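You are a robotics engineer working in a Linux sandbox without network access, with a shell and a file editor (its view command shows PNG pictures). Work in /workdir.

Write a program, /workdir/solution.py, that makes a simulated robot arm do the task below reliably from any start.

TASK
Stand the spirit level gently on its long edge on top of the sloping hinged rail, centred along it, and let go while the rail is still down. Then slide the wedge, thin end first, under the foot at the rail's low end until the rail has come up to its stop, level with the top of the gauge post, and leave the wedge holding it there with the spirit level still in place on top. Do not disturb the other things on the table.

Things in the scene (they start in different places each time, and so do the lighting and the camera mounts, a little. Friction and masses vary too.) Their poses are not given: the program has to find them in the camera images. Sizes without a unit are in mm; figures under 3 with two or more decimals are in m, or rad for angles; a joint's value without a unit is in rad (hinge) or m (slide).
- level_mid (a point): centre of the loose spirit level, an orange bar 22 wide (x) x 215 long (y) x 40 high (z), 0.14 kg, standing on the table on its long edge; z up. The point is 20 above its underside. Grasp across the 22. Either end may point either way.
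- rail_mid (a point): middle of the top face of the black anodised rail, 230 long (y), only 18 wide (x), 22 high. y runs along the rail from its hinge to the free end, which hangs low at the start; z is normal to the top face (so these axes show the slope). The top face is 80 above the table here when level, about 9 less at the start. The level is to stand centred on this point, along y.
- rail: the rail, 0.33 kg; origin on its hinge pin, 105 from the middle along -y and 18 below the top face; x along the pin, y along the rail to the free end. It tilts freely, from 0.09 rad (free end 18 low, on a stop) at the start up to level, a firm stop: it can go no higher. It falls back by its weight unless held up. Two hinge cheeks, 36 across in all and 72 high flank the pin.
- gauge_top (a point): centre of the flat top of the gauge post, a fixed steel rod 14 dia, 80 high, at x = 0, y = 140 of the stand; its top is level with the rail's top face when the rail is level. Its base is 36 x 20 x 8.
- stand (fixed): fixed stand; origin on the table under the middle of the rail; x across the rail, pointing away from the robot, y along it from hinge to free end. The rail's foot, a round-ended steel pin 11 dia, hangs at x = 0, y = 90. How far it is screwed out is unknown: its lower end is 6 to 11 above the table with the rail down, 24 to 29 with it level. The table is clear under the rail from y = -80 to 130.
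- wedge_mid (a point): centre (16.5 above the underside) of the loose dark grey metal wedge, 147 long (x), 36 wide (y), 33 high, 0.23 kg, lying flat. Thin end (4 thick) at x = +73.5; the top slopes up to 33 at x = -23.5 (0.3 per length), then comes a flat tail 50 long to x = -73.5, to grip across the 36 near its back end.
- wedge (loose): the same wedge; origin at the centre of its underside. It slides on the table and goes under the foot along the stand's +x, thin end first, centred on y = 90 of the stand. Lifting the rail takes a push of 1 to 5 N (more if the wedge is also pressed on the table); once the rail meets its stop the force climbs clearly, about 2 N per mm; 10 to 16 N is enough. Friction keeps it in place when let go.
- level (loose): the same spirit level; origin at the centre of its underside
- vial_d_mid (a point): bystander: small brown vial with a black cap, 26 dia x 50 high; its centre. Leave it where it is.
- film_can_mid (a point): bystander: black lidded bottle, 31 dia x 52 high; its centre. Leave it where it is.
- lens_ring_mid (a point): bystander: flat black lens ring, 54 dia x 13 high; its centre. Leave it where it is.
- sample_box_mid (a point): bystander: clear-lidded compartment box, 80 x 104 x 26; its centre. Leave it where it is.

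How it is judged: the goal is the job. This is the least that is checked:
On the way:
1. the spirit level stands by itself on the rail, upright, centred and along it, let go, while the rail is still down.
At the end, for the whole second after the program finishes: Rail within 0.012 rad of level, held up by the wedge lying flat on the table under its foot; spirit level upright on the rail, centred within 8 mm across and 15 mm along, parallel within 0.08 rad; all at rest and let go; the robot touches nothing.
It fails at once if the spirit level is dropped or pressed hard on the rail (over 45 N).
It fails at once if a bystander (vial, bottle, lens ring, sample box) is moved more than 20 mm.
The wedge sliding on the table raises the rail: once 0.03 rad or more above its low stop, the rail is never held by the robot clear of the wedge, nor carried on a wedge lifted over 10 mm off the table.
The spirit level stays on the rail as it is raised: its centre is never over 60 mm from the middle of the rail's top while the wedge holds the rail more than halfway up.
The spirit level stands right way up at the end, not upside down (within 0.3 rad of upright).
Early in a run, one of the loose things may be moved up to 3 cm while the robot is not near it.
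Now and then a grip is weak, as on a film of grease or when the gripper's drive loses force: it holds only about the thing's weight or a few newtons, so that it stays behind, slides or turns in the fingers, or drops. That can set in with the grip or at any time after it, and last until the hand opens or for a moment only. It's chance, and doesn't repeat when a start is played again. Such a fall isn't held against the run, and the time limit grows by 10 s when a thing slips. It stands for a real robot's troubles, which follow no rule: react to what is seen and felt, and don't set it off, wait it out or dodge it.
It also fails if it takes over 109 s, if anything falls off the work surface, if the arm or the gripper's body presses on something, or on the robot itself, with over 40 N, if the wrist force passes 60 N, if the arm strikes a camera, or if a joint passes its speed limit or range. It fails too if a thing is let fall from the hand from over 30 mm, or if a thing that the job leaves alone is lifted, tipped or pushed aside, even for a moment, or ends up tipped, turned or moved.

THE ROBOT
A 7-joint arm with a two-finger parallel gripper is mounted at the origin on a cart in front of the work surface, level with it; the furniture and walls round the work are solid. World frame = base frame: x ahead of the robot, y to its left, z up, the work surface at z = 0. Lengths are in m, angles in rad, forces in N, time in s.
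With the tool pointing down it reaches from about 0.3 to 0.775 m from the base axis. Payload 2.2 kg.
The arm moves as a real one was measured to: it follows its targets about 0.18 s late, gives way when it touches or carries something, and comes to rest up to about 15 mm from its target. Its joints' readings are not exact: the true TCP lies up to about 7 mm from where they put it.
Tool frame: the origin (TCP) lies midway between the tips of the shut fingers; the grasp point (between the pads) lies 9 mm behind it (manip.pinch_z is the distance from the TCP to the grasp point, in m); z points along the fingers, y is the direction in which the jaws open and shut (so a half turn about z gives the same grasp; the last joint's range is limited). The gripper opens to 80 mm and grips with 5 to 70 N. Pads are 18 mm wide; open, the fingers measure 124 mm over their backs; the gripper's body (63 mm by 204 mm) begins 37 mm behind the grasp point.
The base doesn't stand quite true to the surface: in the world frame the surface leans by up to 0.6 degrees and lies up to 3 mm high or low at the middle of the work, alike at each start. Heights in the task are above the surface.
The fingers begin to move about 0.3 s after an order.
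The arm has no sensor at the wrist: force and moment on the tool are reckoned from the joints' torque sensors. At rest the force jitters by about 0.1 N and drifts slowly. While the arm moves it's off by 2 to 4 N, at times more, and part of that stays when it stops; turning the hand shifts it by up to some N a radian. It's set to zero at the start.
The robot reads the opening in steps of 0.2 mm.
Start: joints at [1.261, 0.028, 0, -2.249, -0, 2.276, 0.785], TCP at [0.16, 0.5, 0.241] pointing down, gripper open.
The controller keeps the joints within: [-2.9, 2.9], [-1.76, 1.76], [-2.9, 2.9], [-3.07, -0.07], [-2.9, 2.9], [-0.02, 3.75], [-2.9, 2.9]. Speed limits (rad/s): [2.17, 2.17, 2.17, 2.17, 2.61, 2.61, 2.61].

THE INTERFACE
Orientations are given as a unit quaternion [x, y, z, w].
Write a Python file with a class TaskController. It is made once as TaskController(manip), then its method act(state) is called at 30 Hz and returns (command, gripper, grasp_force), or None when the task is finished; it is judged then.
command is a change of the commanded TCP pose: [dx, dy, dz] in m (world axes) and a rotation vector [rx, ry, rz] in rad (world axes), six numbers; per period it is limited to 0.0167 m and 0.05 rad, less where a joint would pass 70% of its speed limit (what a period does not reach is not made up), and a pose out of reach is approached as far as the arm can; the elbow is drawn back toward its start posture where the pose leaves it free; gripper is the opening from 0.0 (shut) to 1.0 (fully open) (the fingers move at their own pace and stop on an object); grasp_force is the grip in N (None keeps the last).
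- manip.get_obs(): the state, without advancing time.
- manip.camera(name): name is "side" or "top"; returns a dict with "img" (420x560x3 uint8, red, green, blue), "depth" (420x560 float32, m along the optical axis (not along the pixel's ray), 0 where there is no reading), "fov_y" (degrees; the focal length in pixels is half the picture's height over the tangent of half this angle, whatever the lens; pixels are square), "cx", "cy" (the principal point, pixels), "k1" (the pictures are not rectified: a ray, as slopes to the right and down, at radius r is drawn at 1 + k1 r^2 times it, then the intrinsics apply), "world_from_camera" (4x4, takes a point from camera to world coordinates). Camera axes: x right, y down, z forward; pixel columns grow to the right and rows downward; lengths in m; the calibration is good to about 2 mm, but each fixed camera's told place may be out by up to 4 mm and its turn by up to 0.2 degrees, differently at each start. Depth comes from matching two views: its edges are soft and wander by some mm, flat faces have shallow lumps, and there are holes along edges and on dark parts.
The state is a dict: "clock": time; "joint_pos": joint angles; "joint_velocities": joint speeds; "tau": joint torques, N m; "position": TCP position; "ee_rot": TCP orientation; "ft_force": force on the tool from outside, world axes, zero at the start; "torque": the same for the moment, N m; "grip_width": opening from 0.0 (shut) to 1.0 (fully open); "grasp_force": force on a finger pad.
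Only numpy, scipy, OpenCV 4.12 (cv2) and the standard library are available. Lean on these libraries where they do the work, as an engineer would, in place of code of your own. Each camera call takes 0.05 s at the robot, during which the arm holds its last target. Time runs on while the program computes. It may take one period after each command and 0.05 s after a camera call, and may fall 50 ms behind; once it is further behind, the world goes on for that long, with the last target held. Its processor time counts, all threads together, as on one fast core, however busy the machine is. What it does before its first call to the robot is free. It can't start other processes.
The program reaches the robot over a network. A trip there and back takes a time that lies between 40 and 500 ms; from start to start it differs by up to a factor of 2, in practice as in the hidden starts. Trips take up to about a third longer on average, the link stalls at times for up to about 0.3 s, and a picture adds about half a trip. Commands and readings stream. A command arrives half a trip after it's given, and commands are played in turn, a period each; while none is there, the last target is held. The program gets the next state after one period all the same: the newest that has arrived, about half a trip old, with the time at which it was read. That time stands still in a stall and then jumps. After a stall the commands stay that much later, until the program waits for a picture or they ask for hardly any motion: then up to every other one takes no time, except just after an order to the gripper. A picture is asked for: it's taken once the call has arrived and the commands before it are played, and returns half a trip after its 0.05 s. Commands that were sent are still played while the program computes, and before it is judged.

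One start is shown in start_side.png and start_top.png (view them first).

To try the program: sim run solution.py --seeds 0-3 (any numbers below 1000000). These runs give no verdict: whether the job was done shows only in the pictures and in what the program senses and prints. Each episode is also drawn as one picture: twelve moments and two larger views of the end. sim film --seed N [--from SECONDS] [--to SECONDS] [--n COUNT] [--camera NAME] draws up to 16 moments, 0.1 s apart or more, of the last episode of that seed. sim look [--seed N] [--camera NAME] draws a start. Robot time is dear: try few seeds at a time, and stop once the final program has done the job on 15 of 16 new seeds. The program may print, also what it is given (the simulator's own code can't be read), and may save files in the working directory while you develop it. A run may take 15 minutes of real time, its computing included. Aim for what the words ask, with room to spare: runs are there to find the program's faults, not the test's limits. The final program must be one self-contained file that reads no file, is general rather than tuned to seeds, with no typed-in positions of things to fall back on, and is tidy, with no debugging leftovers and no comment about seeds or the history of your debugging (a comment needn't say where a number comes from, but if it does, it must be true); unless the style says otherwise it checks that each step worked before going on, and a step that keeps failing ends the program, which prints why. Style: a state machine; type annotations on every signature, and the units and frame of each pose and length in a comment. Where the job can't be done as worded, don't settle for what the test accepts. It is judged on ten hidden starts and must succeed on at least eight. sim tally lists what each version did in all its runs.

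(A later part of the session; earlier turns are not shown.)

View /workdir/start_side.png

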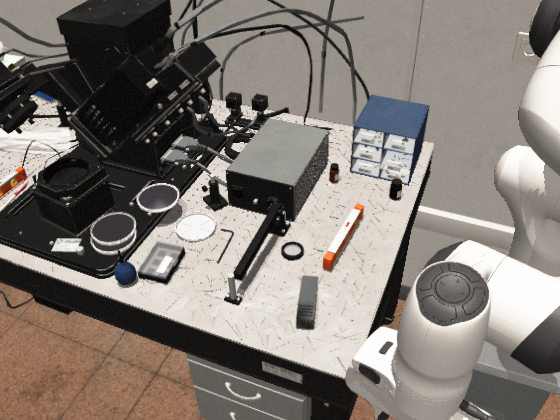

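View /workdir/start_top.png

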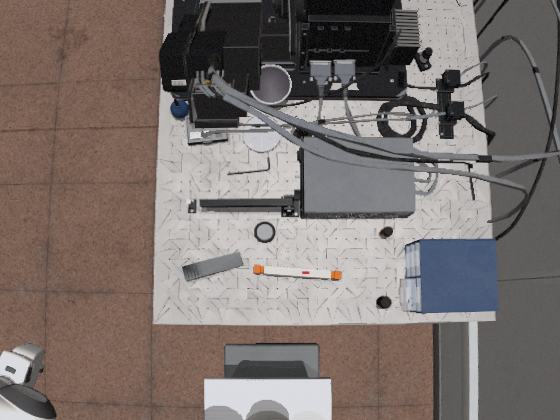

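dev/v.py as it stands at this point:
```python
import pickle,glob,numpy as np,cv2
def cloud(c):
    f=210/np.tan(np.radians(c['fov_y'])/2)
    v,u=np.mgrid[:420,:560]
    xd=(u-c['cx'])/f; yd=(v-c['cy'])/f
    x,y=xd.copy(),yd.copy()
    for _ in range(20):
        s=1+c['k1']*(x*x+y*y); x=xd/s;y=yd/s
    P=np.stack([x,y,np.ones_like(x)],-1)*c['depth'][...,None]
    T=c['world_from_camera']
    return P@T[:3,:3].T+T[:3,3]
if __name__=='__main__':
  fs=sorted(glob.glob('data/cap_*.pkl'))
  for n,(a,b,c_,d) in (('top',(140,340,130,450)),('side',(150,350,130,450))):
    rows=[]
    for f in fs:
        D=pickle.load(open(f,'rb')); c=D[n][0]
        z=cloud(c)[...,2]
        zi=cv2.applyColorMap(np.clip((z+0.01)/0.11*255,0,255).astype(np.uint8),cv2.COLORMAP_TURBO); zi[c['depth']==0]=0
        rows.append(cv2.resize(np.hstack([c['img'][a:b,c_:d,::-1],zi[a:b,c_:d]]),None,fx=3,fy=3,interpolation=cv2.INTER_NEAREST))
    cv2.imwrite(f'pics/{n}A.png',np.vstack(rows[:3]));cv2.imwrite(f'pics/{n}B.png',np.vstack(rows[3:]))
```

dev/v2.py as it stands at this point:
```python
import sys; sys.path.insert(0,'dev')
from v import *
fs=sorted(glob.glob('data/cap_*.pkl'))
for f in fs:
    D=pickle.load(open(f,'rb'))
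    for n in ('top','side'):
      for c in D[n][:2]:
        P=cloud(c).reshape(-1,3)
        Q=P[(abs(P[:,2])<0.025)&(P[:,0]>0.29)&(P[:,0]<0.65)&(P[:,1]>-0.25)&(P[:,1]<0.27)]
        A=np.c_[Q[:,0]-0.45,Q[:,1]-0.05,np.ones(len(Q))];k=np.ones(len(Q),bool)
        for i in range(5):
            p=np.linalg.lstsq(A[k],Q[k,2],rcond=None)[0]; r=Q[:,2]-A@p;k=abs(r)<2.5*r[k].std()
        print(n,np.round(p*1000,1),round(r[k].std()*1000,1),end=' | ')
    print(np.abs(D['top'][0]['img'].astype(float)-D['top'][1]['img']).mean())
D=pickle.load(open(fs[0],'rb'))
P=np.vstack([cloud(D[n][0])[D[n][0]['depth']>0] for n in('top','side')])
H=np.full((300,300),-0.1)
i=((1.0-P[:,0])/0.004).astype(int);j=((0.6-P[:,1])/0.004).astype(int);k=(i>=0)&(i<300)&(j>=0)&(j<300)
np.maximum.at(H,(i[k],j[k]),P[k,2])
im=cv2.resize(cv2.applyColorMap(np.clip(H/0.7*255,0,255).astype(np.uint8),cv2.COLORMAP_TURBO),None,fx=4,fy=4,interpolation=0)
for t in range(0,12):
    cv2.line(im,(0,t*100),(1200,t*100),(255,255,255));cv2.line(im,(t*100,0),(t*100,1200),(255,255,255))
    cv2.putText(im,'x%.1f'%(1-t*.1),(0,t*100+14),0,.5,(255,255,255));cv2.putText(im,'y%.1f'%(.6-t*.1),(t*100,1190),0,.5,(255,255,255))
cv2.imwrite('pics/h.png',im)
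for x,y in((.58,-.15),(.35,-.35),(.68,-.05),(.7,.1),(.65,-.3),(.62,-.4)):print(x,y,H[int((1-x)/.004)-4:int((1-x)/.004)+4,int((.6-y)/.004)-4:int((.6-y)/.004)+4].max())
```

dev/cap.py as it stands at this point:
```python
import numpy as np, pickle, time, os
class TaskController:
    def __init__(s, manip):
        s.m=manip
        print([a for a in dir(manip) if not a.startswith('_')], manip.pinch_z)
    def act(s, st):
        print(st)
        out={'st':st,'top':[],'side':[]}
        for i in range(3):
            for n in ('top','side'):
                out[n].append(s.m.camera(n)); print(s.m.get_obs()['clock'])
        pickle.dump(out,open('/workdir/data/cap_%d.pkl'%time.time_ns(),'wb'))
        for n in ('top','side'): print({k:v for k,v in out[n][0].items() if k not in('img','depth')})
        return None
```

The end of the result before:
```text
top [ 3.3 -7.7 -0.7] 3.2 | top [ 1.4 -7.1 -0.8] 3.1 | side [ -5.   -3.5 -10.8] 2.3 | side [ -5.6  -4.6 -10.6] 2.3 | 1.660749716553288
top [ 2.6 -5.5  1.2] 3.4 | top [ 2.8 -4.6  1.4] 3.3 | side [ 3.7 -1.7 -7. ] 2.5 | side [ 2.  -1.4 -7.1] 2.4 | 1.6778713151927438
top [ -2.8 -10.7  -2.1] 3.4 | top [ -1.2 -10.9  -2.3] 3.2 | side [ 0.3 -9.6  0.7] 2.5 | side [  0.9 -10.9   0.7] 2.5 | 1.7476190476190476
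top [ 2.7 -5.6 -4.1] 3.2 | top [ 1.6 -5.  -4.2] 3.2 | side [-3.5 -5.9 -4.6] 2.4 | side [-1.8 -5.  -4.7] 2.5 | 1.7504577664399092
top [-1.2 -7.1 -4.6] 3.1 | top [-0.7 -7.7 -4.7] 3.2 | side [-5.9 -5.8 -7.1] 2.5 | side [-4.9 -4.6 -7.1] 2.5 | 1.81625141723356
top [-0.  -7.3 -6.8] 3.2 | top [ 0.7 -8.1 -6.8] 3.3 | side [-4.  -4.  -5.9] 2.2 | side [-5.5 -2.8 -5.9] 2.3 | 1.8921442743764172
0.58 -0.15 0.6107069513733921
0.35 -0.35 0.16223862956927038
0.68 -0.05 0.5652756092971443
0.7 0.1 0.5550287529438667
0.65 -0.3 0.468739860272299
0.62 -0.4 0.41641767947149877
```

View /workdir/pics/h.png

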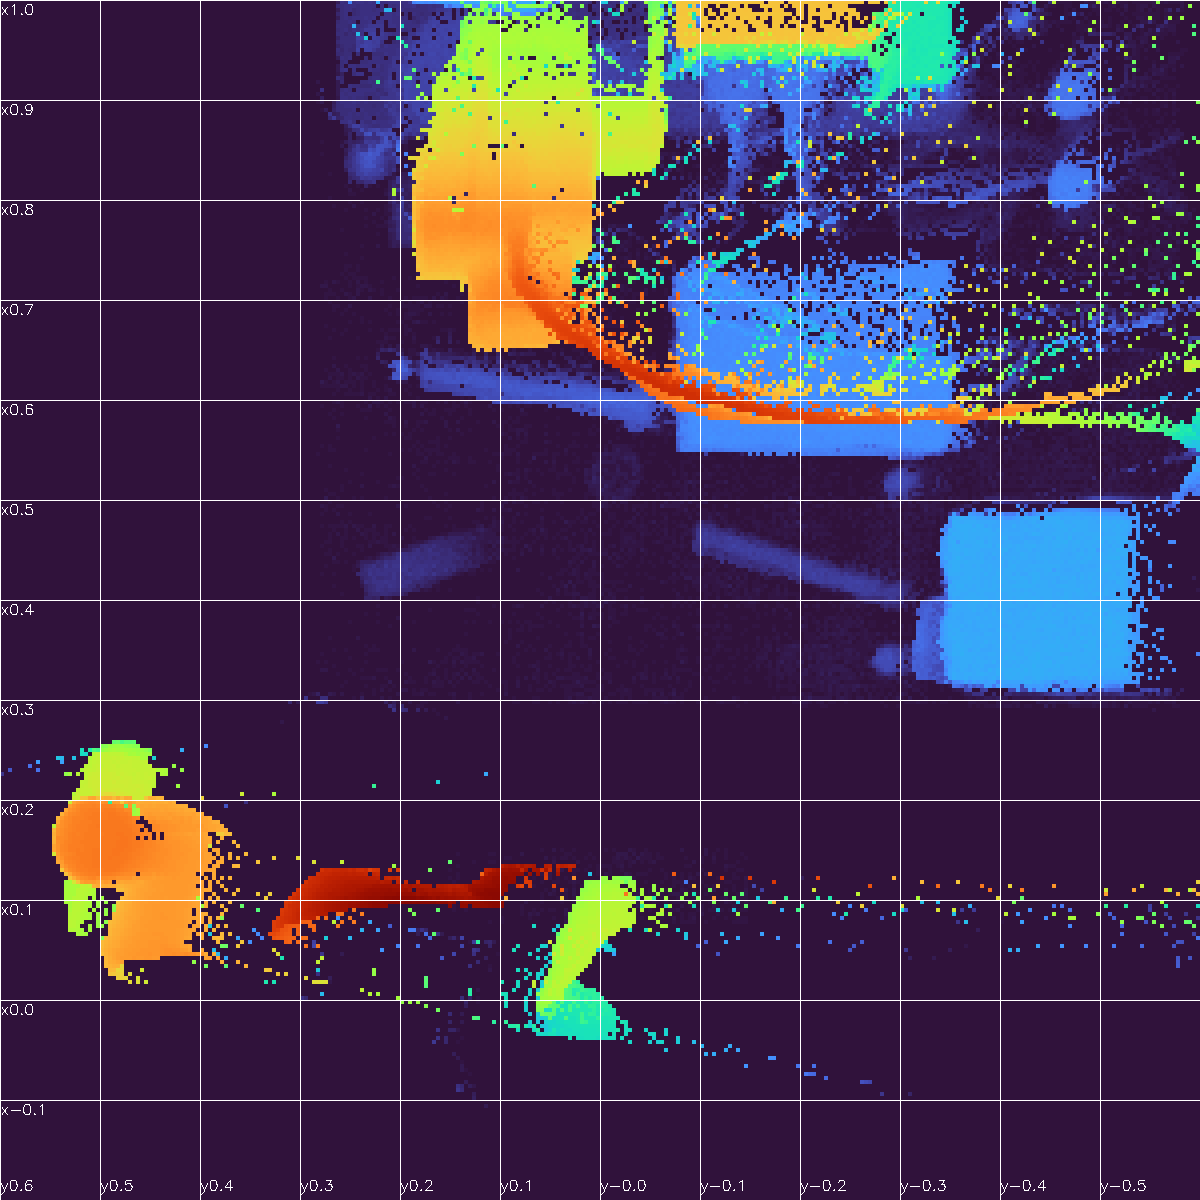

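```bash
cd /workdir; cat > dev/v3.py <<'E'
import sys; sys.path.insert(0,'dev')
from v import *
fs=sorted(glob.glob('data/cap_*.pkl'))
im=np.full((800,1400,3),255,np.uint8)
for f in fs[:4]:
  D=pickle.load(open(f,'rb'))
  for n,col in(('top',(255,0,0)),('side',(0,0,255))):
    P=cloud(D[n][0])[D[n][0]['depth']>0]
    Q=P[(P[:,1]>-0.05)&(P[:,1]<0.25)&(P[:,0]>.3)&(P[:,0]<1)&(P[:,2]>-.05)&(P[:,2]<.7)]
    im[((.7-Q[:,2])*1000).astype(int),((Q[:,0]-.3)*1000).astype(int)]=col
    Q=P[(P[:,1]>-0.35)&(P[:,1]<0.35)&(P[:,0]>.3)&(P[:,0]<.73)&(P[:,2]>-.05)&(P[:,2]<.7)]
    im[((.7-Q[:,2])*1000).astype(int),700+((.35-Q[:,1])*1000).astype(int)]=col
for t in range(14):
    cv2.line(im,(0,t*100),(1400,t*100),(0,160,0));cv2.line(im,(t*100,0),(t*100,1200),(0,160,0))
    cv2.putText(im,'z%.1f'%(.7-t*.1),(0,t*100+14),0,.5,0);cv2.putText(im,'x%.1f'%(.3+t*.1) if t<7 else 'y%.2f'%(.35-(t-7)*.1),(t*100,790),0,.5,0)
cv2.imwrite('pics/h.png',im)
E
python3 dev/v3.py; sim look --seed 1 --camera foo; sim look --seed 1
```

View /workdir/pics/h.png

```text
picture: /workdir/pics/look_2.png
refused: cameras: side, top
```

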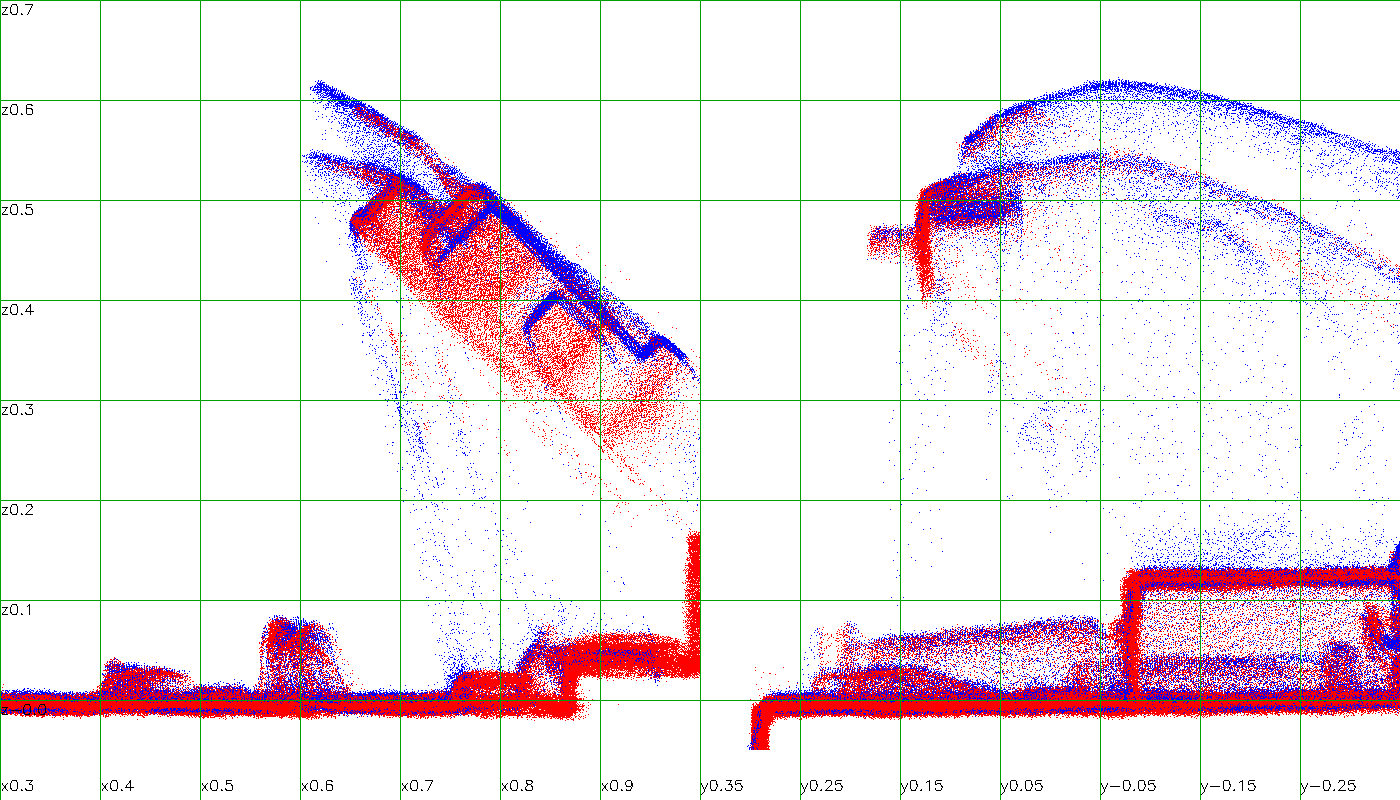

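```bash
cd /workdir; cat > dev/arm.py <<'E'
import numpy as np, pickle, time
from scipy.spatial.transform import Rotation as R
def down(yaw): return R.from_euler('z',yaw)*R.from_euler('x',np.pi)
class TaskController:
    def __init__(s, manip):
        s.m=manip; s.g=None; s.log=[]; s.grip=1.0
    def mv(s,p,r,T,hold=1.0):
        p0,r0=s.p.copy(),s.r; rv=(r*r0.inv()).as_rotvec(); n=int(T*30)
        for i in range(1,n+1):
            u=i/n; u=u*u*(3-2*u) if T<3.5 else u
            pn=p0+(np.array(p)-p0)*u; rn=R.from_rotvec(rv*u)*r0
            c=np.r_[pn-s.p,(rn*s.r.inv()).as_rotvec()]; s.p,s.r=pn,rn
            yield c
        for i in range(int(hold*30)): yield np.zeros(6)
    def run(s):
        r=down(np.pi/2)
        yield from s.mv([.42,.1,.2],r,2.5)
        yield from s.mv([.42,-.12,.12],r,1.5)
        for d in ([.002,0,0],[.004,0,0],[.008,0,0],[.004,0,0],[0,0,0],[0,.004,0],[0,.008,0],[0,0,0],[0,0,.004],[0,0,0]):
            yield from s.mv(np.array([.42,-.12,.12])+d,r,.2,.8)
        yield from s.mv([.42,-.12,.08],r,4)
        yield from s.mv([.42,-.12,.16],r,1)
        yield from s.mv([.45,.07,.16],r,1.5)
        yield from s.mv([.50,.07,.16],r,4)
        pickle.dump(s.log,open('/workdir/data/arm.pkl','wb'))
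    def act(s, st):
        if s.g is None:
            s.p=st['position'].copy(); s.r=R.from_quat(st['ee_rot']); s.g=s.run()
        s.log.append((st,s.p.copy(),s.r.as_quat()))
        c=next(s.g,None)
        return None if c is None else (c,s.grip,30.)
E
sim run dev/arm.py --seeds 1; python3 -c "import matplotlib" ; cat > dev/plot.py <<'E'
import numpy as np,cv2
def plot(t,panels,fn,W=1800,H=260):
    im=np.full((H*len(panels),W,3),255,np.uint8); cols=[(0,0,255),(0,150,0),(255,0,0),(0,0,0),(200,0,200),(0,160,200),(120,120,0)]
    t=np.array(t);X=60+(t-t[0])/(t[-1]-t[0])*(W-70)
    for k,(name,Y) in enumerate(panels):
        Y=np.array(Y).reshape(len(t),-1);lo,hi=Y.min(),Y.max()+1e-9
        f=lambda y:(k+1)*H-15-(y-lo)/(hi-lo)*(H-30)
        st=10**np.floor(np.log10((hi-lo)/4)); st*= 1 if (hi-lo)/st<10 else 2 if (hi-lo)/st<20 else 5
        for g in np.arange(np.ceil(lo/st)*st,hi,st):
            cv2.line(im,(60,int(f(g))),(W,int(f(g))),(220,220,220));cv2.putText(im,'%.4g'%round(g,6),(2,int(f(g))+4),0,.4,0)
        for g in range(int(t[0])+1,int(t[-1])+1):
            x=int(60+(g-t[0])/(t[-1]-t[0])*(W-70));cv2.line(im,(x,k*H+10),(x,k*H+H-15),(220,220,220));cv2.putText(im,str(g),(x-5,k*H+H-2),0,.35,0)
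        for j in range(Y.shape[1]): cv2.polylines(im,[np.c_[X,f(Y[:,j])].astype(np.int32)],False,cols[j])
        cv2.putText(im,name,(70,k*H+20),0,.6,0)
    cv2.imwrite(fn,im)
E
cat > dev/pa.py <<'E'
import sys; sys.path.insert(0,'dev')
from plot import *; import pickle
from scipy.spatial.transform import Rotation as R
L=pickle.load(open('data/arm.pkl','rb'))
t=np.arange(len(L))/30
P=np.array([l[0]['position'] for l in L]);C=np.array([l[1] for l in L])
e=(R.from_quat([l[0]['ee_rot'] for l in L])*R.from_quat([l[2] for l in L]).inv()).as_rotvec()
plot(t,[('cmd',C),('pos-cmd',np.clip((P-C)*1000,-15,15)),('rel',np.clip(np.c_[P-P[195],C-C[195]]*1000,-10,10)),('rot',np.clip(e,-.04,.04)),('F',[l[0]['ft_force'] for l in L]),('clock',t-[l[0]['clock'] for l in L])],'pics/h.png')
E
python3 dev/pa.py
```

View /workdir/pics/h.png

```text
seed 1: ran (31.97 s)
  peaks (forces smoothed over 0.04 s; joint_speed as a share of its limit): {'wrist_N': 0.8, 'joint_speed': 0.29}
seed 1 drawn, picture: /workdir/pics/film_7_1.png
1 run
Traceback (most recent call last):
  File "<string>", line 1, in <module>
    import matplotlib
ModuleNotFoundError: No module named 'matplotlib'
```

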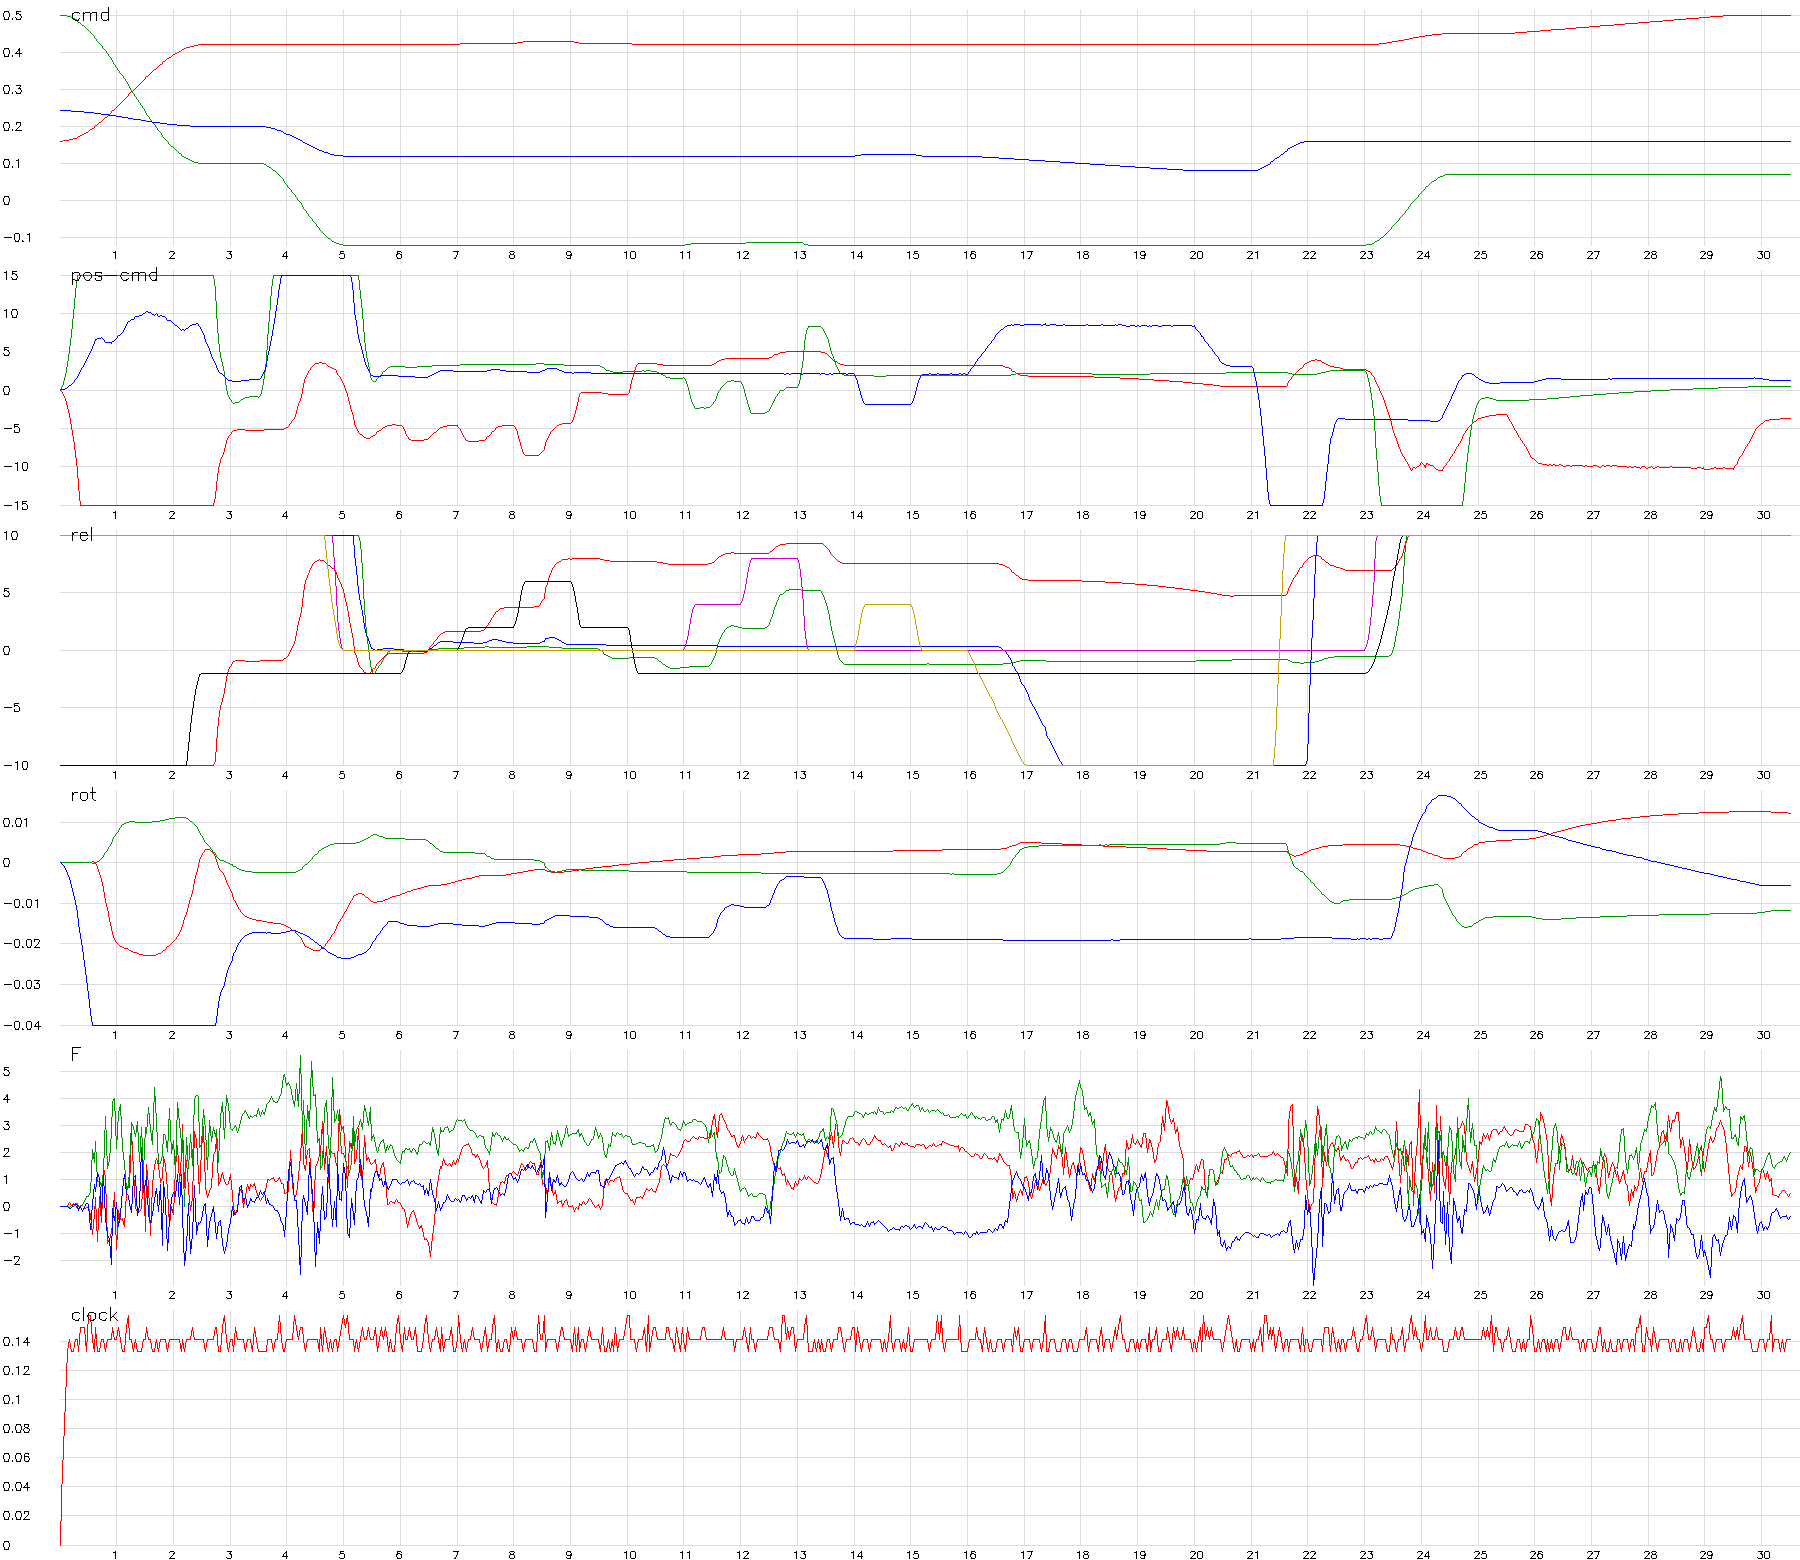

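```bash
cd /workdir; cat > dev/v4.py <<'E'
import sys; sys.path.insert(0,'dev')
from v import *
fs=sorted(glob.glob('data/cap_*.pkl'))
D=pickle.load(open(fs[0],'rb'))
m=lambda n:np.mean([c['img'] for c in D[n]],0).astype(np.uint8)[...,::-1]
z=lambda a:cv2.resize(a,None,fx=10,fy=10,interpolation=0)
g=lambda a:(255*(a/255.)**.5).astype(np.uint8)
cv2.imwrite('pics/h.png',np.vstack([np.hstack([z(m('top')[245:305,305:405]),z(m('side')[178:238,312:382])]),np.hstack([z(g(m('top')[175:255,180:310])),z(g(m('side')[235:315,195:235]))])]))
E
python3 dev/v4.py
```

View /workdir/pics/h.png

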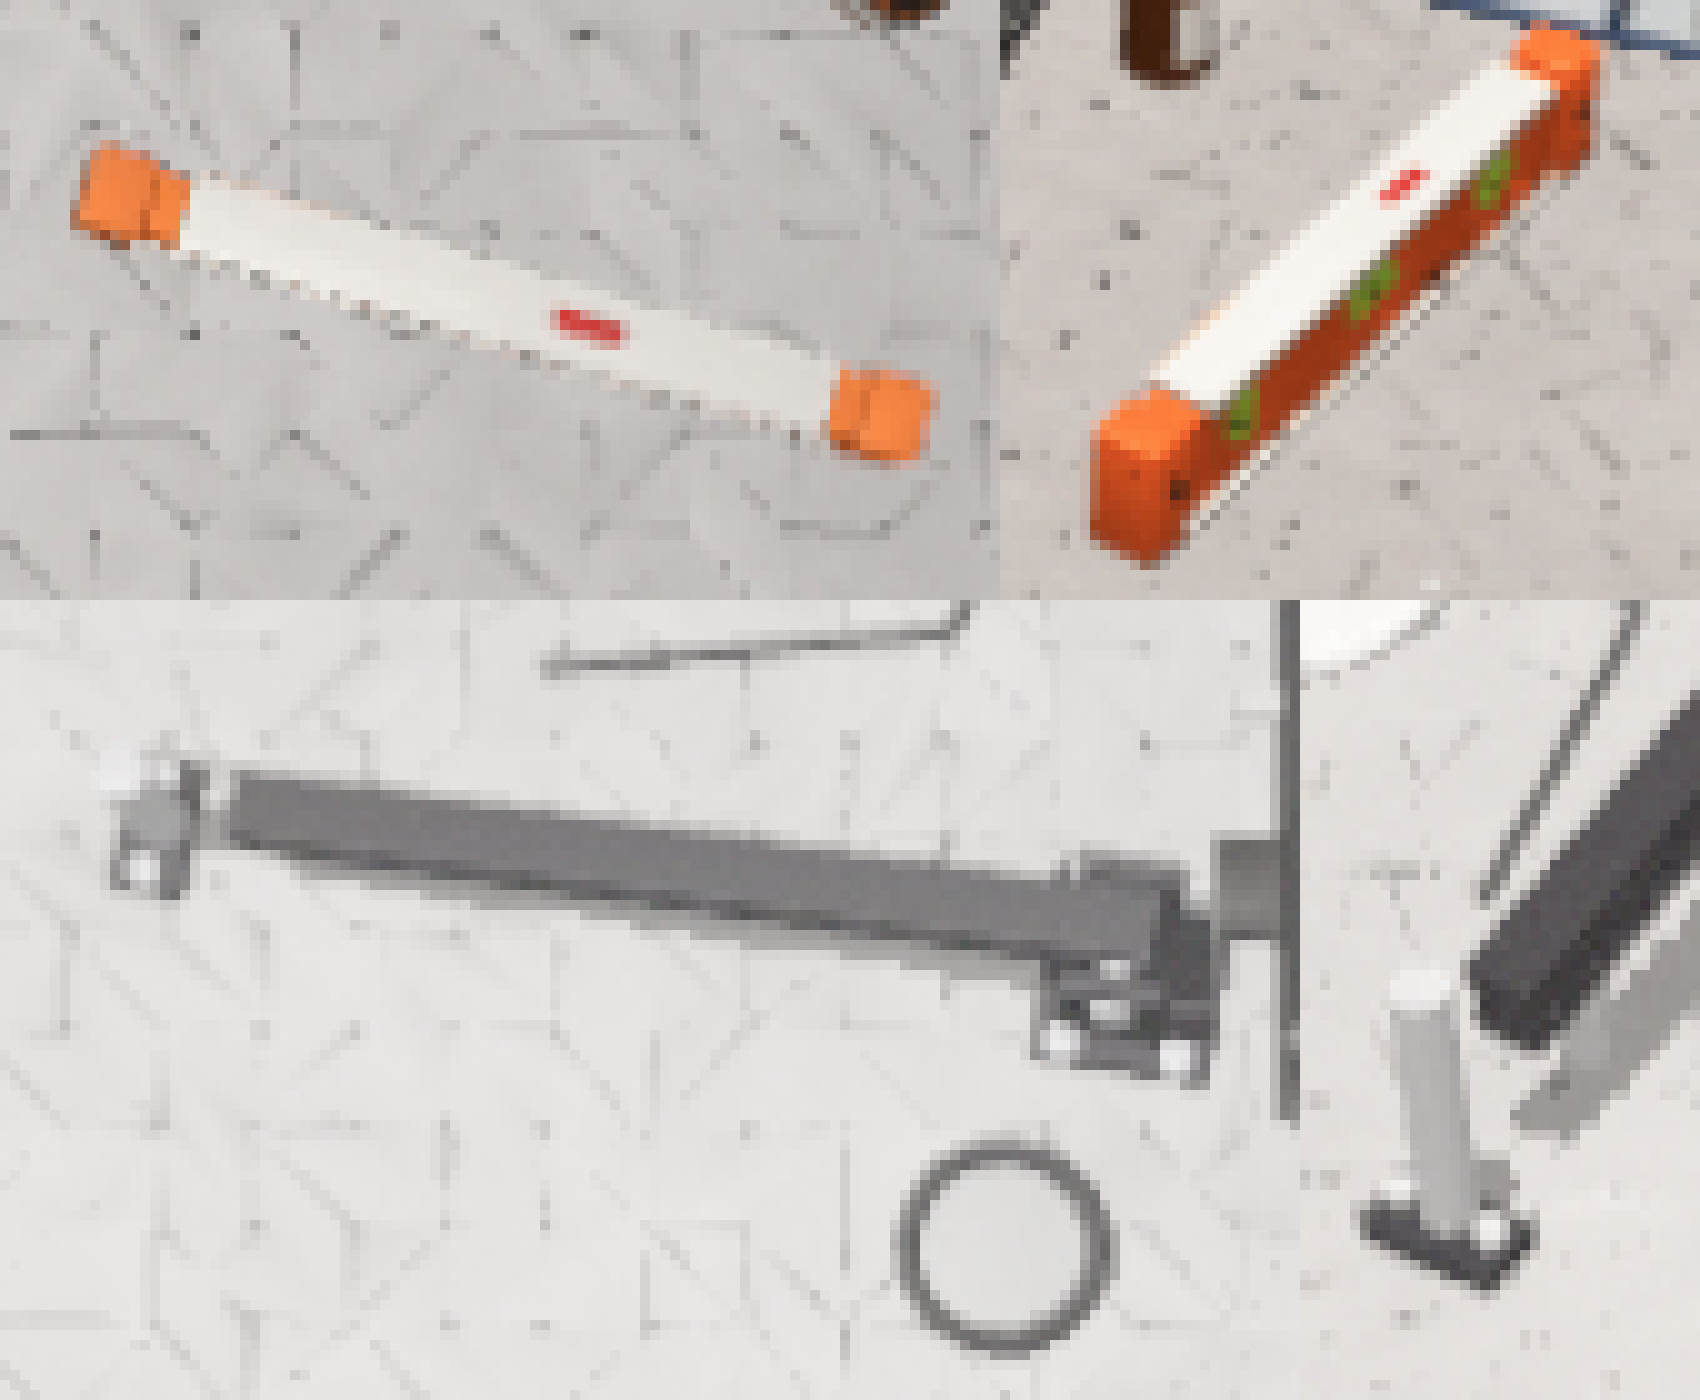

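```bash
cd /workdir; cat > dev/cap2.py <<'E'
import numpy as np, pickle, time, os
class TaskController:
    def __init__(s, manip): s.m=manip; s.n=0; s.out={'top':[],'side':[],'t':[]}
    def act(s, st):
        if s.n%45==0:
            s.out['top'].append(s.m.camera('top')); s.out['t'].append(s.m.get_obs()['clock'])
            if s.n==0: s.out['side'].append(s.m.camera('side'))
        s.n+=1
        if s.n>45*4:
            fn='/workdir/data/cap_%d.pkl'%time.time_ns()
            pickle.dump(s.out,open(fn,'wb')); print(fn); return None
        return np.zeros(6),1.0,None
E
sim run dev/cap2.py --seeds 6-13 | grep -E "ran|data"
cat > dev/percep.py <<'E'
from __future__ import annotations

from collections import deque
from dataclasses import dataclass
from enum import Enum, auto
from typing import Any, Callable, Generator, Optional

import cv2
import numpy as np
from scipy.optimize import least_squares
from scipy.spatial.transform import Rotation

cv2.setNumThreads(1)

Array = np.ndarray

def pose(xyz: Any = (0, 0, 0), rotvec: Any = (0, 0, 0)) -> Array:
    out = np.eye(4)
    out[:3, :3] = cv2.Rodrigues(np.asarray(rotvec, float))[0]
    out[:3, 3] = xyz
    return out

inv = np.linalg.inv
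def apply(frame: Array, points: Any) -> Array:
    return np.asarray(points, float) @ frame[:3, :3].T + frame[:3, 3]

def heading(frame): return float(np.arctan2(frame[1,0],frame[0,0]))

def box(x, y, z):
    return np.array([(a, b, c) for a in x for b in y for c in z], float)

class View:
    def __init__(self, shot, table_from_told):
        self.img = shot["img"].astype(np.float32)
        self.depth = shot["depth"]
        self.frame = table_from_told @ shot["world_from_camera"]
        self.focal = self.img.shape[0] / 2 / np.tan(np.radians(shot["fov_y"]) / 2)
        self.centre = np.array([shot["cx"], shot["cy"]])
        self.k1 = shot["k1"]
        red, green, blue = cv2.split(self.img)
        self.channels = {"dark": -(red + green + blue) / 3, "orange": red - blue}

    def project(self, points):
        local = (points - self.frame[:3, 3]) @ self.frame[:3, :3]
        slope = local[:, :2] / local[:, 2:]
        return self.centre + self.focal * slope * (1 + self.k1 * (slope ** 2).sum(1, keepdims=True))

    def cloud(self, mask=True):
        rows, cols = np.nonzero((self.depth > 0) & mask)
        matrix = np.array([[self.focal, 0, self.centre[0]], [0, self.focal, self.centre[1]], [0, 0, 1]])
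        pixels = np.c_[cols, rows].astype(np.float32)[:, None]
        slope = cv2.undistortPoints(pixels, matrix, np.array([self.k1, 0, 0, 0]))[:, 0]
        return apply(self.frame, np.c_[slope, np.ones(len(slope))] * self.depth[rows, cols, None])

    def hidden(self, points):
        cols, rows = np.round(self.project(points)).astype(int).T
        outside = (cols < 0) | (rows < 0) | (cols >= self.depth.shape[1]) | (rows >= self.depth.shape[0])
        nearest = cv2.erode(np.where(self.depth > 0, self.depth, 9).astype(np.float32), np.ones((5, 5)))
        seen = nearest[np.where(outside, 0, rows), np.where(outside, 0, cols)]
        return outside | (seen < (points - self.frame[:3, 3]) @ self.frame[:3, 2] - 0.06)

@dataclass
class Shape:
    corners: Array
    channel: str
    usable: Callable

SAG=0.09
HINGE=pose((0,-0.105,0.062))
def rail_top(sag): return HINGE@pose(rotvec=(-sag,0,0))@pose((0,0.105,0.018))
RAIL=Shape(box((-.009,.009),(-.115,.115),(-.022,0)),"dark",lambda p:p[:,1]>-0.07)
LEVEL=Shape(box((-.011,.011),(-.1075,.1075),(0,.04)),"orange",lambda p:abs(p[:,1])>0.09)
WEDGE=Shape(np.array([(x,y,z) for y in(-.018,.018) for x,z in((-.0735,0),(-.0735,.033),(-.0235,.033),(.0735,.004),(.0735,0))]),"dark",lambda p:np.ones(len(p),bool))

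def outline(view,shape,at):
    pix=view.project(apply(at,shape.corners))
    hull=cv2.convexHull(pix.astype(np.float32),returnPoints=False)[:,0]
    pts,nrm=[],[]
    for a,b in zip(hull,np.roll(hull,-1)):
        d=pix[b]-pix[a]; n=np.linalg.norm(d)
        if n<3: continue
        s=np.linspace(1.2/n,1-1.2/n,int(n))[:,None]
        pts.append(shape.corners[a]*(1-s)+shape.corners[b]*s)
        nrm.append(np.tile([d[1]/n,-d[0]/n],(len(s),1)))
    pts,nrm=np.vstack(pts),np.vstack(nrm)
    k=shape.usable(pts)&~view.hidden(apply(at,pts))
    return pts[k],nrm[k]

def edges(view,shape,pix,nrm,reach):
    steps=np.arange(-reach-1.5,reach+1.51,0.25)
    grid=(pix[:,None]+steps[None,:,None]*nrm[:,None]).astype(np.float32)
    prof=cv2.remap(view.channels[shape.channel],grid,None,cv2.INTER_LINEAR)
    drop=prof[:,:-4]-prof[:,4:]
    steps=steps[2:-2]
    peak=drop[:,4:-4].argmax(1)+4
    win=peak[:,None]+np.arange(-4,5)
    w=np.take_along_axis(drop,win,1)
    strength=w[:,4]
    w=np.maximum(w-0.3*w[:,4:5],0)+1e-6
    return (w*steps[win]).sum(1)/w.sum(1),strength>18

def fit(views,shape,guess,sigma,reaches=(5,3,2)):
    sigma=np.array(sigma,float); free=sigma>0
    mid=pose(shape.corners.mean(0))
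    def at(x):
        d=np.zeros(6); d[free]=x*sigma[free]
        return guess@mid@pose(d[:3],d[3:])@inv(mid)
    x=np.zeros(free.sum())
    for reach in reaches:
        obs=[];total=0
        for v in views:
            p,n=outline(v,shape,at(x))
            if not len(p): continue
            pix=v.project(apply(at(x),p)); off,ok=edges(v,shape,pix,n,reach)
            total+=len(p)
            obs.append((v,p[ok],n[ok],((pix*n).sum(1)+off)[ok]))
        def res(x):
            T=at(x)
            return np.concatenate([(v.project(apply(T,p))*n).sum(1)-d for v,p,n,d in obs]+[x*0.5])
        s=least_squares(res,x,loss='soft_l1' if reach>3 else 'cauchy',f_scale=.5,max_nfev=12,xtol=1e-3); x=s.x
    r=s.fun[:-len(x)]
    return at(x),(abs(r)<1).sum(),total,np.median(r),np.median(abs(r-np.median(r)))

AREA=np.array([[0.26,-0.40],[0.76,0.36]]);CELL=0.004
def in_area(P): return ((P[:,:2]>AREA[0])&(P[:,:2]<AREA[1])).all(1)
def table_plane(view):
    P=view.cloud()[::3];P=P[in_area(P)&(abs(P[:,2])<.025)]
    c=P.mean(0);A=np.c_[P[:,:2]-c[:2],np.ones(len(P))]
    a,b,h=least_squares(lambda p:A@p-P[:,2],np.zeros(3),jac=lambda p:A,loss='cauchy',f_scale=.004).x
    return pose((c[0],c[1],h),(b,-a,0))@pose((-c[0],-c[1],0))
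def height_map(view):
    P=view.cloud();P=P[in_area(P)&(P[:,2]>-.02)&(P[:,2]<.2)]
    n=np.round((AREA[1]-AREA[0])/CELL).astype(int)
    i=tuple(((P[:,:2]-AREA[0])/CELL).astype(int).T)
    H=np.full(n,-1,np.float32);np.maximum.at(H,i,P[:,2].astype(np.float32))
    return np.where(H<-.5,cv2.dilate(H,np.ones((3,3))),H)
def match(H,relief,radius,yaws,tol):
    g=np.arange(-radius,radius+1e-9,CELL);X,Y=np.meshgrid(g,g,indexing='ij')
    known=(H>-.5).astype(np.float32);Hc=np.clip(H,0,tol)*known
    best=(9,)
    for yaw in yaws:
        c,s=np.cos(yaw),np.sin(yaw)
        T=relief(c*X+s*Y,-s*X+c*Y).astype(np.float32);M=np.isfinite(T).astype(np.float32);T=np.nan_to_num(T)
        f=lambda a,k:cv2.filter2D(a,-1,k,borderType=cv2.BORDER_CONSTANT)
        cost=(f(Hc*Hc,M)-2*f(Hc,T)+(T*T).sum())/(T*T).sum()
        i=np.unravel_index(cost.argmin(),cost.shape)
        if cost[i]<best[0]: best=(cost[i],pose((*(AREA[0]+(np.array(i)+.5)*CELL),0),(0,0,yaw)))
    return best
def stand_relief(x,y):
    T=np.where((abs(x)<.035)&(y>-.07)&(y<.17),0,np.nan)
    T=np.where((abs(x)<.011)&(abs(y)<.115),.071-SAG*y,T)
    return np.where(np.hypot(x,y-.14)<.008,.07,T)
def wedge_relief(x,y):
    T=np.where((abs(x)<.088)&(abs(y)<.032),0,np.nan)
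    return np.where((abs(x)<.0735)&(abs(y)<.018),np.minimum(.033,.004+.3*(.0735-x)),T)
def level_relief(x,y):
    T=np.where((abs(x)<.028)&(abs(y)<.12),0,np.nan)
    return np.where((abs(x)<.011)&(abs(y)<.1075),.04,T)
E
cat > dev/tp.py <<'E'
import sys,glob,pickle,time; sys.path.insert(0,'dev')
from percep import *
np.set_printoptions(precision=1,suppress=True,linewidth=200)
def show(T): return np.r_[T[:2,3]*1000,np.degrees(heading(T))]
PL=(.01,.01,0,0,0,.1)
for f in sorted(glob.glob('data/cap_*.pkl')):
    D=pickle.load(open(f,'rb')); t0=time.process_time()
    C={n:inv(table_plane(View(D[n][0],np.eye(4)))) for n in('top','side')}
    top,side=View(D['top'][0],C['top']),View(D['side'][0],C['side'])
    H=height_map(top);print(f[-12:])
    for nm,shape,rel,rad,yaws,tol,off in(('rail',RAIL,stand_relief,.172,np.arange(-.8,.8,.04),.12,rail_top(SAG)),('wedge',WEDGE,wedge_relief,.096,np.arange(-3.14,3.14,.1),.06,np.eye(4)),('level',LEVEL,level_relief,.124,np.arange(-1.57,1.57,.06),.07,np.eye(4))):
        c,T=match(H,rel,rad,yaws,tol)
        r=fit([top],shape,T@off,PL); r2=fit([side],shape,r[0],PL)
        print('  %5s %.2f'%(nm,c),show(r[0]),'coarse',show(T@off)-show(r[0]),'side',show(r2[0])-show(r[0]),'%d/%d %.2f %.2f'%r[1:],'| %d/%d %.2f %.2f'%r2[1:])
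        if 't' in D and nm!='rail':
            for t,s in zip(D['t'],D['top']):
                v=View(s,C['top']);q=fit([v],shape,match(height_map(v),rel,rad,yaws,tol)[1],PL)
                d=show(q[0])-show(r[0])
                if abs(d).max()>1.5: print('      moved',t,d)
    print(time.process_time()-t0)
E
OMP_NUM_THREADS=1 python3 dev/tp.py
```

```text
seed 6: ran (9.6 s)
    /workdir/data/cap_1799225497116079482.pkl
seed 7: ran (9.18 s)
    /workdir/data/cap_1799225497481257926.pkl
seed 8: ran (9.47 s)
    /workdir/data/cap_1799225496917468116.pkl
seed 9: ran (9.97 s)
    /workdir/data/cap_1799225497424828932.pkl
seed 10: ran (10.4 s)
    /workdir/data/cap_1799225505766413742.pkl
seed 11: ran (9.35 s)
    /workdir/data/cap_1799225505941143012.pkl
seed 12: ran (10.45 s)
    /workdir/data/cap_1799225506426783816.pkl
seed 13: ran (9.8 s)
    /workdir/data/cap_1799225506689479478.pkl
71954668.pkl
   rail 0.16 [610.7  74.   -8.7] coarse [  3.5 -10.8  -0.5] side [ -5.2 -10.8   0.3] 102/156 -0.24 0.40 | 139/149 0.13 0.07
  wedge 0.11 [441.1 160.8 -71.9] coarse [0.9 1.2 0.8] side [-4.8  1.4 -0.4] 146/146 -0.20 0.12 | 132/135 -0.16 0.18
  level 0.12 [ 434.6 -198.2  -15.5] coarse [-0.6 -3.8 -2.3] side [-4.4 -2.1  0.8] 33/44 0.64 0.43 | 38/53 0.34 0.42
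0.461588252
02761742.pkl
   rail 0.16 [592.2  76.7  -7.1] coarse [  1.9 -13.5   0.2] side [ 1.1 -9.1  0.1] 115/154 -0.14 0.22 | 137/147 0.17 0.08
  wedge 0.12 [428.4 113.4 -86.1] coarse [1.6 0.6 3.6] side [ 2.1  4.7 -0.3] 140/143 -0.30 0.19 | 131/133 -0.06 0.16
  level 0.14 [ 429.4 -178.9    5.7] coarse [0.6 0.9 0.6] side [3.1 0.8 0.8] 38/40 0.46 0.12 | 39/54 0.25 0.31
0.443615152
88897239.pkl
   rail 0.19 [578.   56.3   1.6] coarse [4.  2.9 0.7] side [ 0.6  3.2 -0.2] 125/156 -0.48 0.29 | 131/143 0.10 0.08
  wedge 0.11 [ 434.6  117.3 -114.6] coarse [-0.6  0.7 -2.2] side [-0.4  3.2  0.1] 142/143 -0.11 0.16 | 147/147 0.20 0.09
  level 0.16 [ 422.5 -136.4    3. ] coarse [-0.5  2.4 -0.1] side [0.4 0.4 0.8] 37/40 0.45 0.11 | 37/55 0.14 0.18
0.43783306600000005
58383559.pkl
   rail 0.16 [597.9  93.1   7.7] coarse [3.9 2.1 1.5] side [ 2.4 -7.7 -0.1] 157/157 0.16 0.11 | 123/141 0.17 0.12
  wedge 0.11 [ 441.8  143.6 -118.9] coarse [ 0.2  2.4 -3.7] side [ 2.9 -7.4  0.3] 102/146 -0.29 0.33 | 112/149 -0.26 0.26
  level 0.15 [ 427.4 -125.     9.8] coarse [ 2.6 -1.  -0.1] side [  2.2 -11.1   0.3] 42/44 0.33 0.08 | 46/55 0.19 0.24
0.44343729200000004
48869377.pkl
   rail 0.15 [618.   70.6  -7.4] coarse [ 4.2  4.5 -1.7] side [ 4.6 -0.3  0.1] 156/156 0.20 0.10 | 125/147 0.07 0.10
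  wedge 0.14 [440.1 123.2 -92. ] coarse [1.9 2.8 3.7] side [ 4.5 -2.5 -0.2] 145/146 -0.14 0.27 | 133/133 0.04 0.12
  level 0.13 [ 428.1 -135.8    9.7] coarse [ 1.9 -6.2  0. ] side [ 6.4 -6.3  0.7] 42/43 0.46 0.18 | 42/55 0.21 0.27
0.43945267700000024
77582132.pkl
   rail 0.18 [615.  105.4  -3.9] coarse [ 7.1 13.8 -0.7] side [1.4 3.7 0.4] 138/153 -0.05 0.25 | 130/153 0.16 0.08
  wedge 0.13 [432.3 113.4 -68.9] coarse [1.7 0.6 3.6] side [ 1.1 -1.8  0.1] 143/143 -0.15 0.18 | 121/131 -0.19 0.17
  level 0.15 [ 427.  -168.8   16.1] coarse [-1.   2.8  0.5] side [ 3.1 -5.8  0.1] 37/40 0.41 0.12 | 39/56 0.23 0.29
0.43957968800000025
17468116.pkl
   rail 0.18 [581.6  65.2   1.8] coarse [4.3 2.  0.5] side [-0.3 -2.2 -0. ] 120/156 -0.34 0.29 | 122/141 0.08 0.09
  wedge 0.10 [ 426.2  117.9 -115.6] coarse [-0.2  4.1 -1.3] side [-1.1 -2.2  0.3] 141/147 -0.23 0.19 | 146/146 0.18 0.09
  level 0.15 [ 420.8 -140.3   12.5] coarse [ 1.2 -1.7  0.7] side [ 0.  -6.1 -0.1] 38/40 0.51 0.14 | 46/57 0.48 0.20
1.905140018
16079482.pkl
   rail 0.17 [597.1  79.6   6.6] coarse [4.7 3.6 0.3] side [-0.   3.  -0.3] 153/154 0.11 0.14 | 125/142 0.11 0.12
  wedge 0.12 [427.7 118.  -76.7] coarse [ 2.3  0.  -0.1] side [-0.   3.8 -0.5] 131/143 -0.19 0.14 | 129/131 -0.04 0.17
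  level 0.20 [ 418.8 -175.5   -6.8] coarse [-0.8 -2.5 -0.7] side [0.4 1.1 1.1] 31/40 0.42 0.22 | 37/54 0.28 0.36
1.8699703269999999
24828932.pkl
   rail 0.21 [623.7  62.2   4.7] coarse [ 2.2  5.  -0.1] side [-3.6  4.4  0.3] 154/155 0.28 0.12 | 126/142 0.11 0.11
  wedge 0.14 [450.9 175.3 -97.9] coarse [ 3.1 -1.3  4. ] side [-4.1  2.7 -0.1] 122/143 -0.26 0.18 | 133/147 -0.05 0.17
  level 0.14 [ 430.  -189.1   11.5] coarse [-0.  -0.9  1.7] side [-2.6 -1.5  0.2] 41/43 0.47 0.23 | 40/53 0.25 0.28
1.8581039539999997
81257926.pkl
   rail 0.19 [593.9  75.6  -1.8] coarse [ 4.1  3.6 -0.5] side [-2.1  2.8 -0.1] 109/158 -0.23 0.12 | 137/149 0.22 0.11
  wedge 0.11 [445.9 137.  -89.5] coarse [0.1 1.  1.2] side [-2.2  3.6 -0.3] 146/146 -0.20 0.13 | 141/141 0.09 0.13
  level 0.16 [ 428.6 -116.4  -11.8] coarse [ 1.4 -1.6  0.9] side [-1.1  1.4  1.3] 36/44 0.37 0.18 | 38/60 0.39 0.57
1.8987379610000001
66413742.pkl
   rail 0.21 [622.5  60.6  -6.1] coarse [ 7.6 10.6 -0.8] side [ 0.1  4.1 -0.1] 141/154 -0.20 0.18 | 127/145 0.13 0.10
  wedge 0.12 [441.9 170.9 -71. ] coarse [ 0.1 -0.9 -0. ] side [-1.1  3.9 -0.1] 138/143 -0.20 0.17 | 110/134 -0.29 0.21
  level 0.14 [ 431.8 -153.9    8.6] coarse [ 2.2 -4.1 -2.3] side [0.  0.  0.4] 38/40 0.45 0.13 | 45/56 0.23 0.26
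1.9319718879999996
41143012.pkl
   rail 0.17 [592.2  76.6  -8. ] coarse [5.9 2.6 1.1] side [10.3  5.9  0.1] 156/156 0.23 0.10 | 141/152 0.06 0.07
  wedge 0.11 [ 423.4  131.  -111.6] coarse [2.6 3.  0.4] side [10.8  4.4  0.1] 106/148 -0.06 0.14 | 138/149 0.13 0.12
  level 0.15 [409.4 -91.8 -12.9] coarse [0.6 1.8 2. ] side [12.8  2.6  1.6] 39/44 0.35 0.20 | 37/60 0.41 0.58
1.9715196049999992
26783816.pkl
   rail 0.18 [588.6 103.3  -5.7] coarse [  1.5 -12.2  -1.2] side [ -1.9 -10.9   0.2] 135/154 0.21 0.14 | 142/153 0.20 0.08
  wedge 0.12 [440.5 120.3 -76. ] coarse [ 1.5  1.7 -0.8] side [-1.   2.3  0.2] 143/143 0.01 0.13 | 133/133 0.11 0.11
  level 0.17 [ 414.3 -126.    -8.5] coarse [ 3.7  4.  -2.4] side [ 1.5 -1.7  1.6] 34/40 0.47 0.23 | 36/54 0.26 0.35
1.9466295460000005
89479478.pkl
   rail 0.18 [625.4  51.2   8. ] coarse [4.4 4.  1.2] side [-4.   0.2 -0.1] 154/157 -0.12 0.16 | 120/139 0.06 0.10
  wedge 0.14 [439.1 160.6 -92.6] coarse [-1.1  1.4 -1.3] side [-5.2 -0.4  0.3] 139/146 -0.14 0.24 | 145/145 0.06 0.12
  level 0.12 [ 417.3 -102.9  -14.7] coarse [0.7 0.9 0.4] side [-4.4 -1.1  1.5] 38/44 0.42 0.18 | 40/60 0.33 0.43
1.9265534329999987
```

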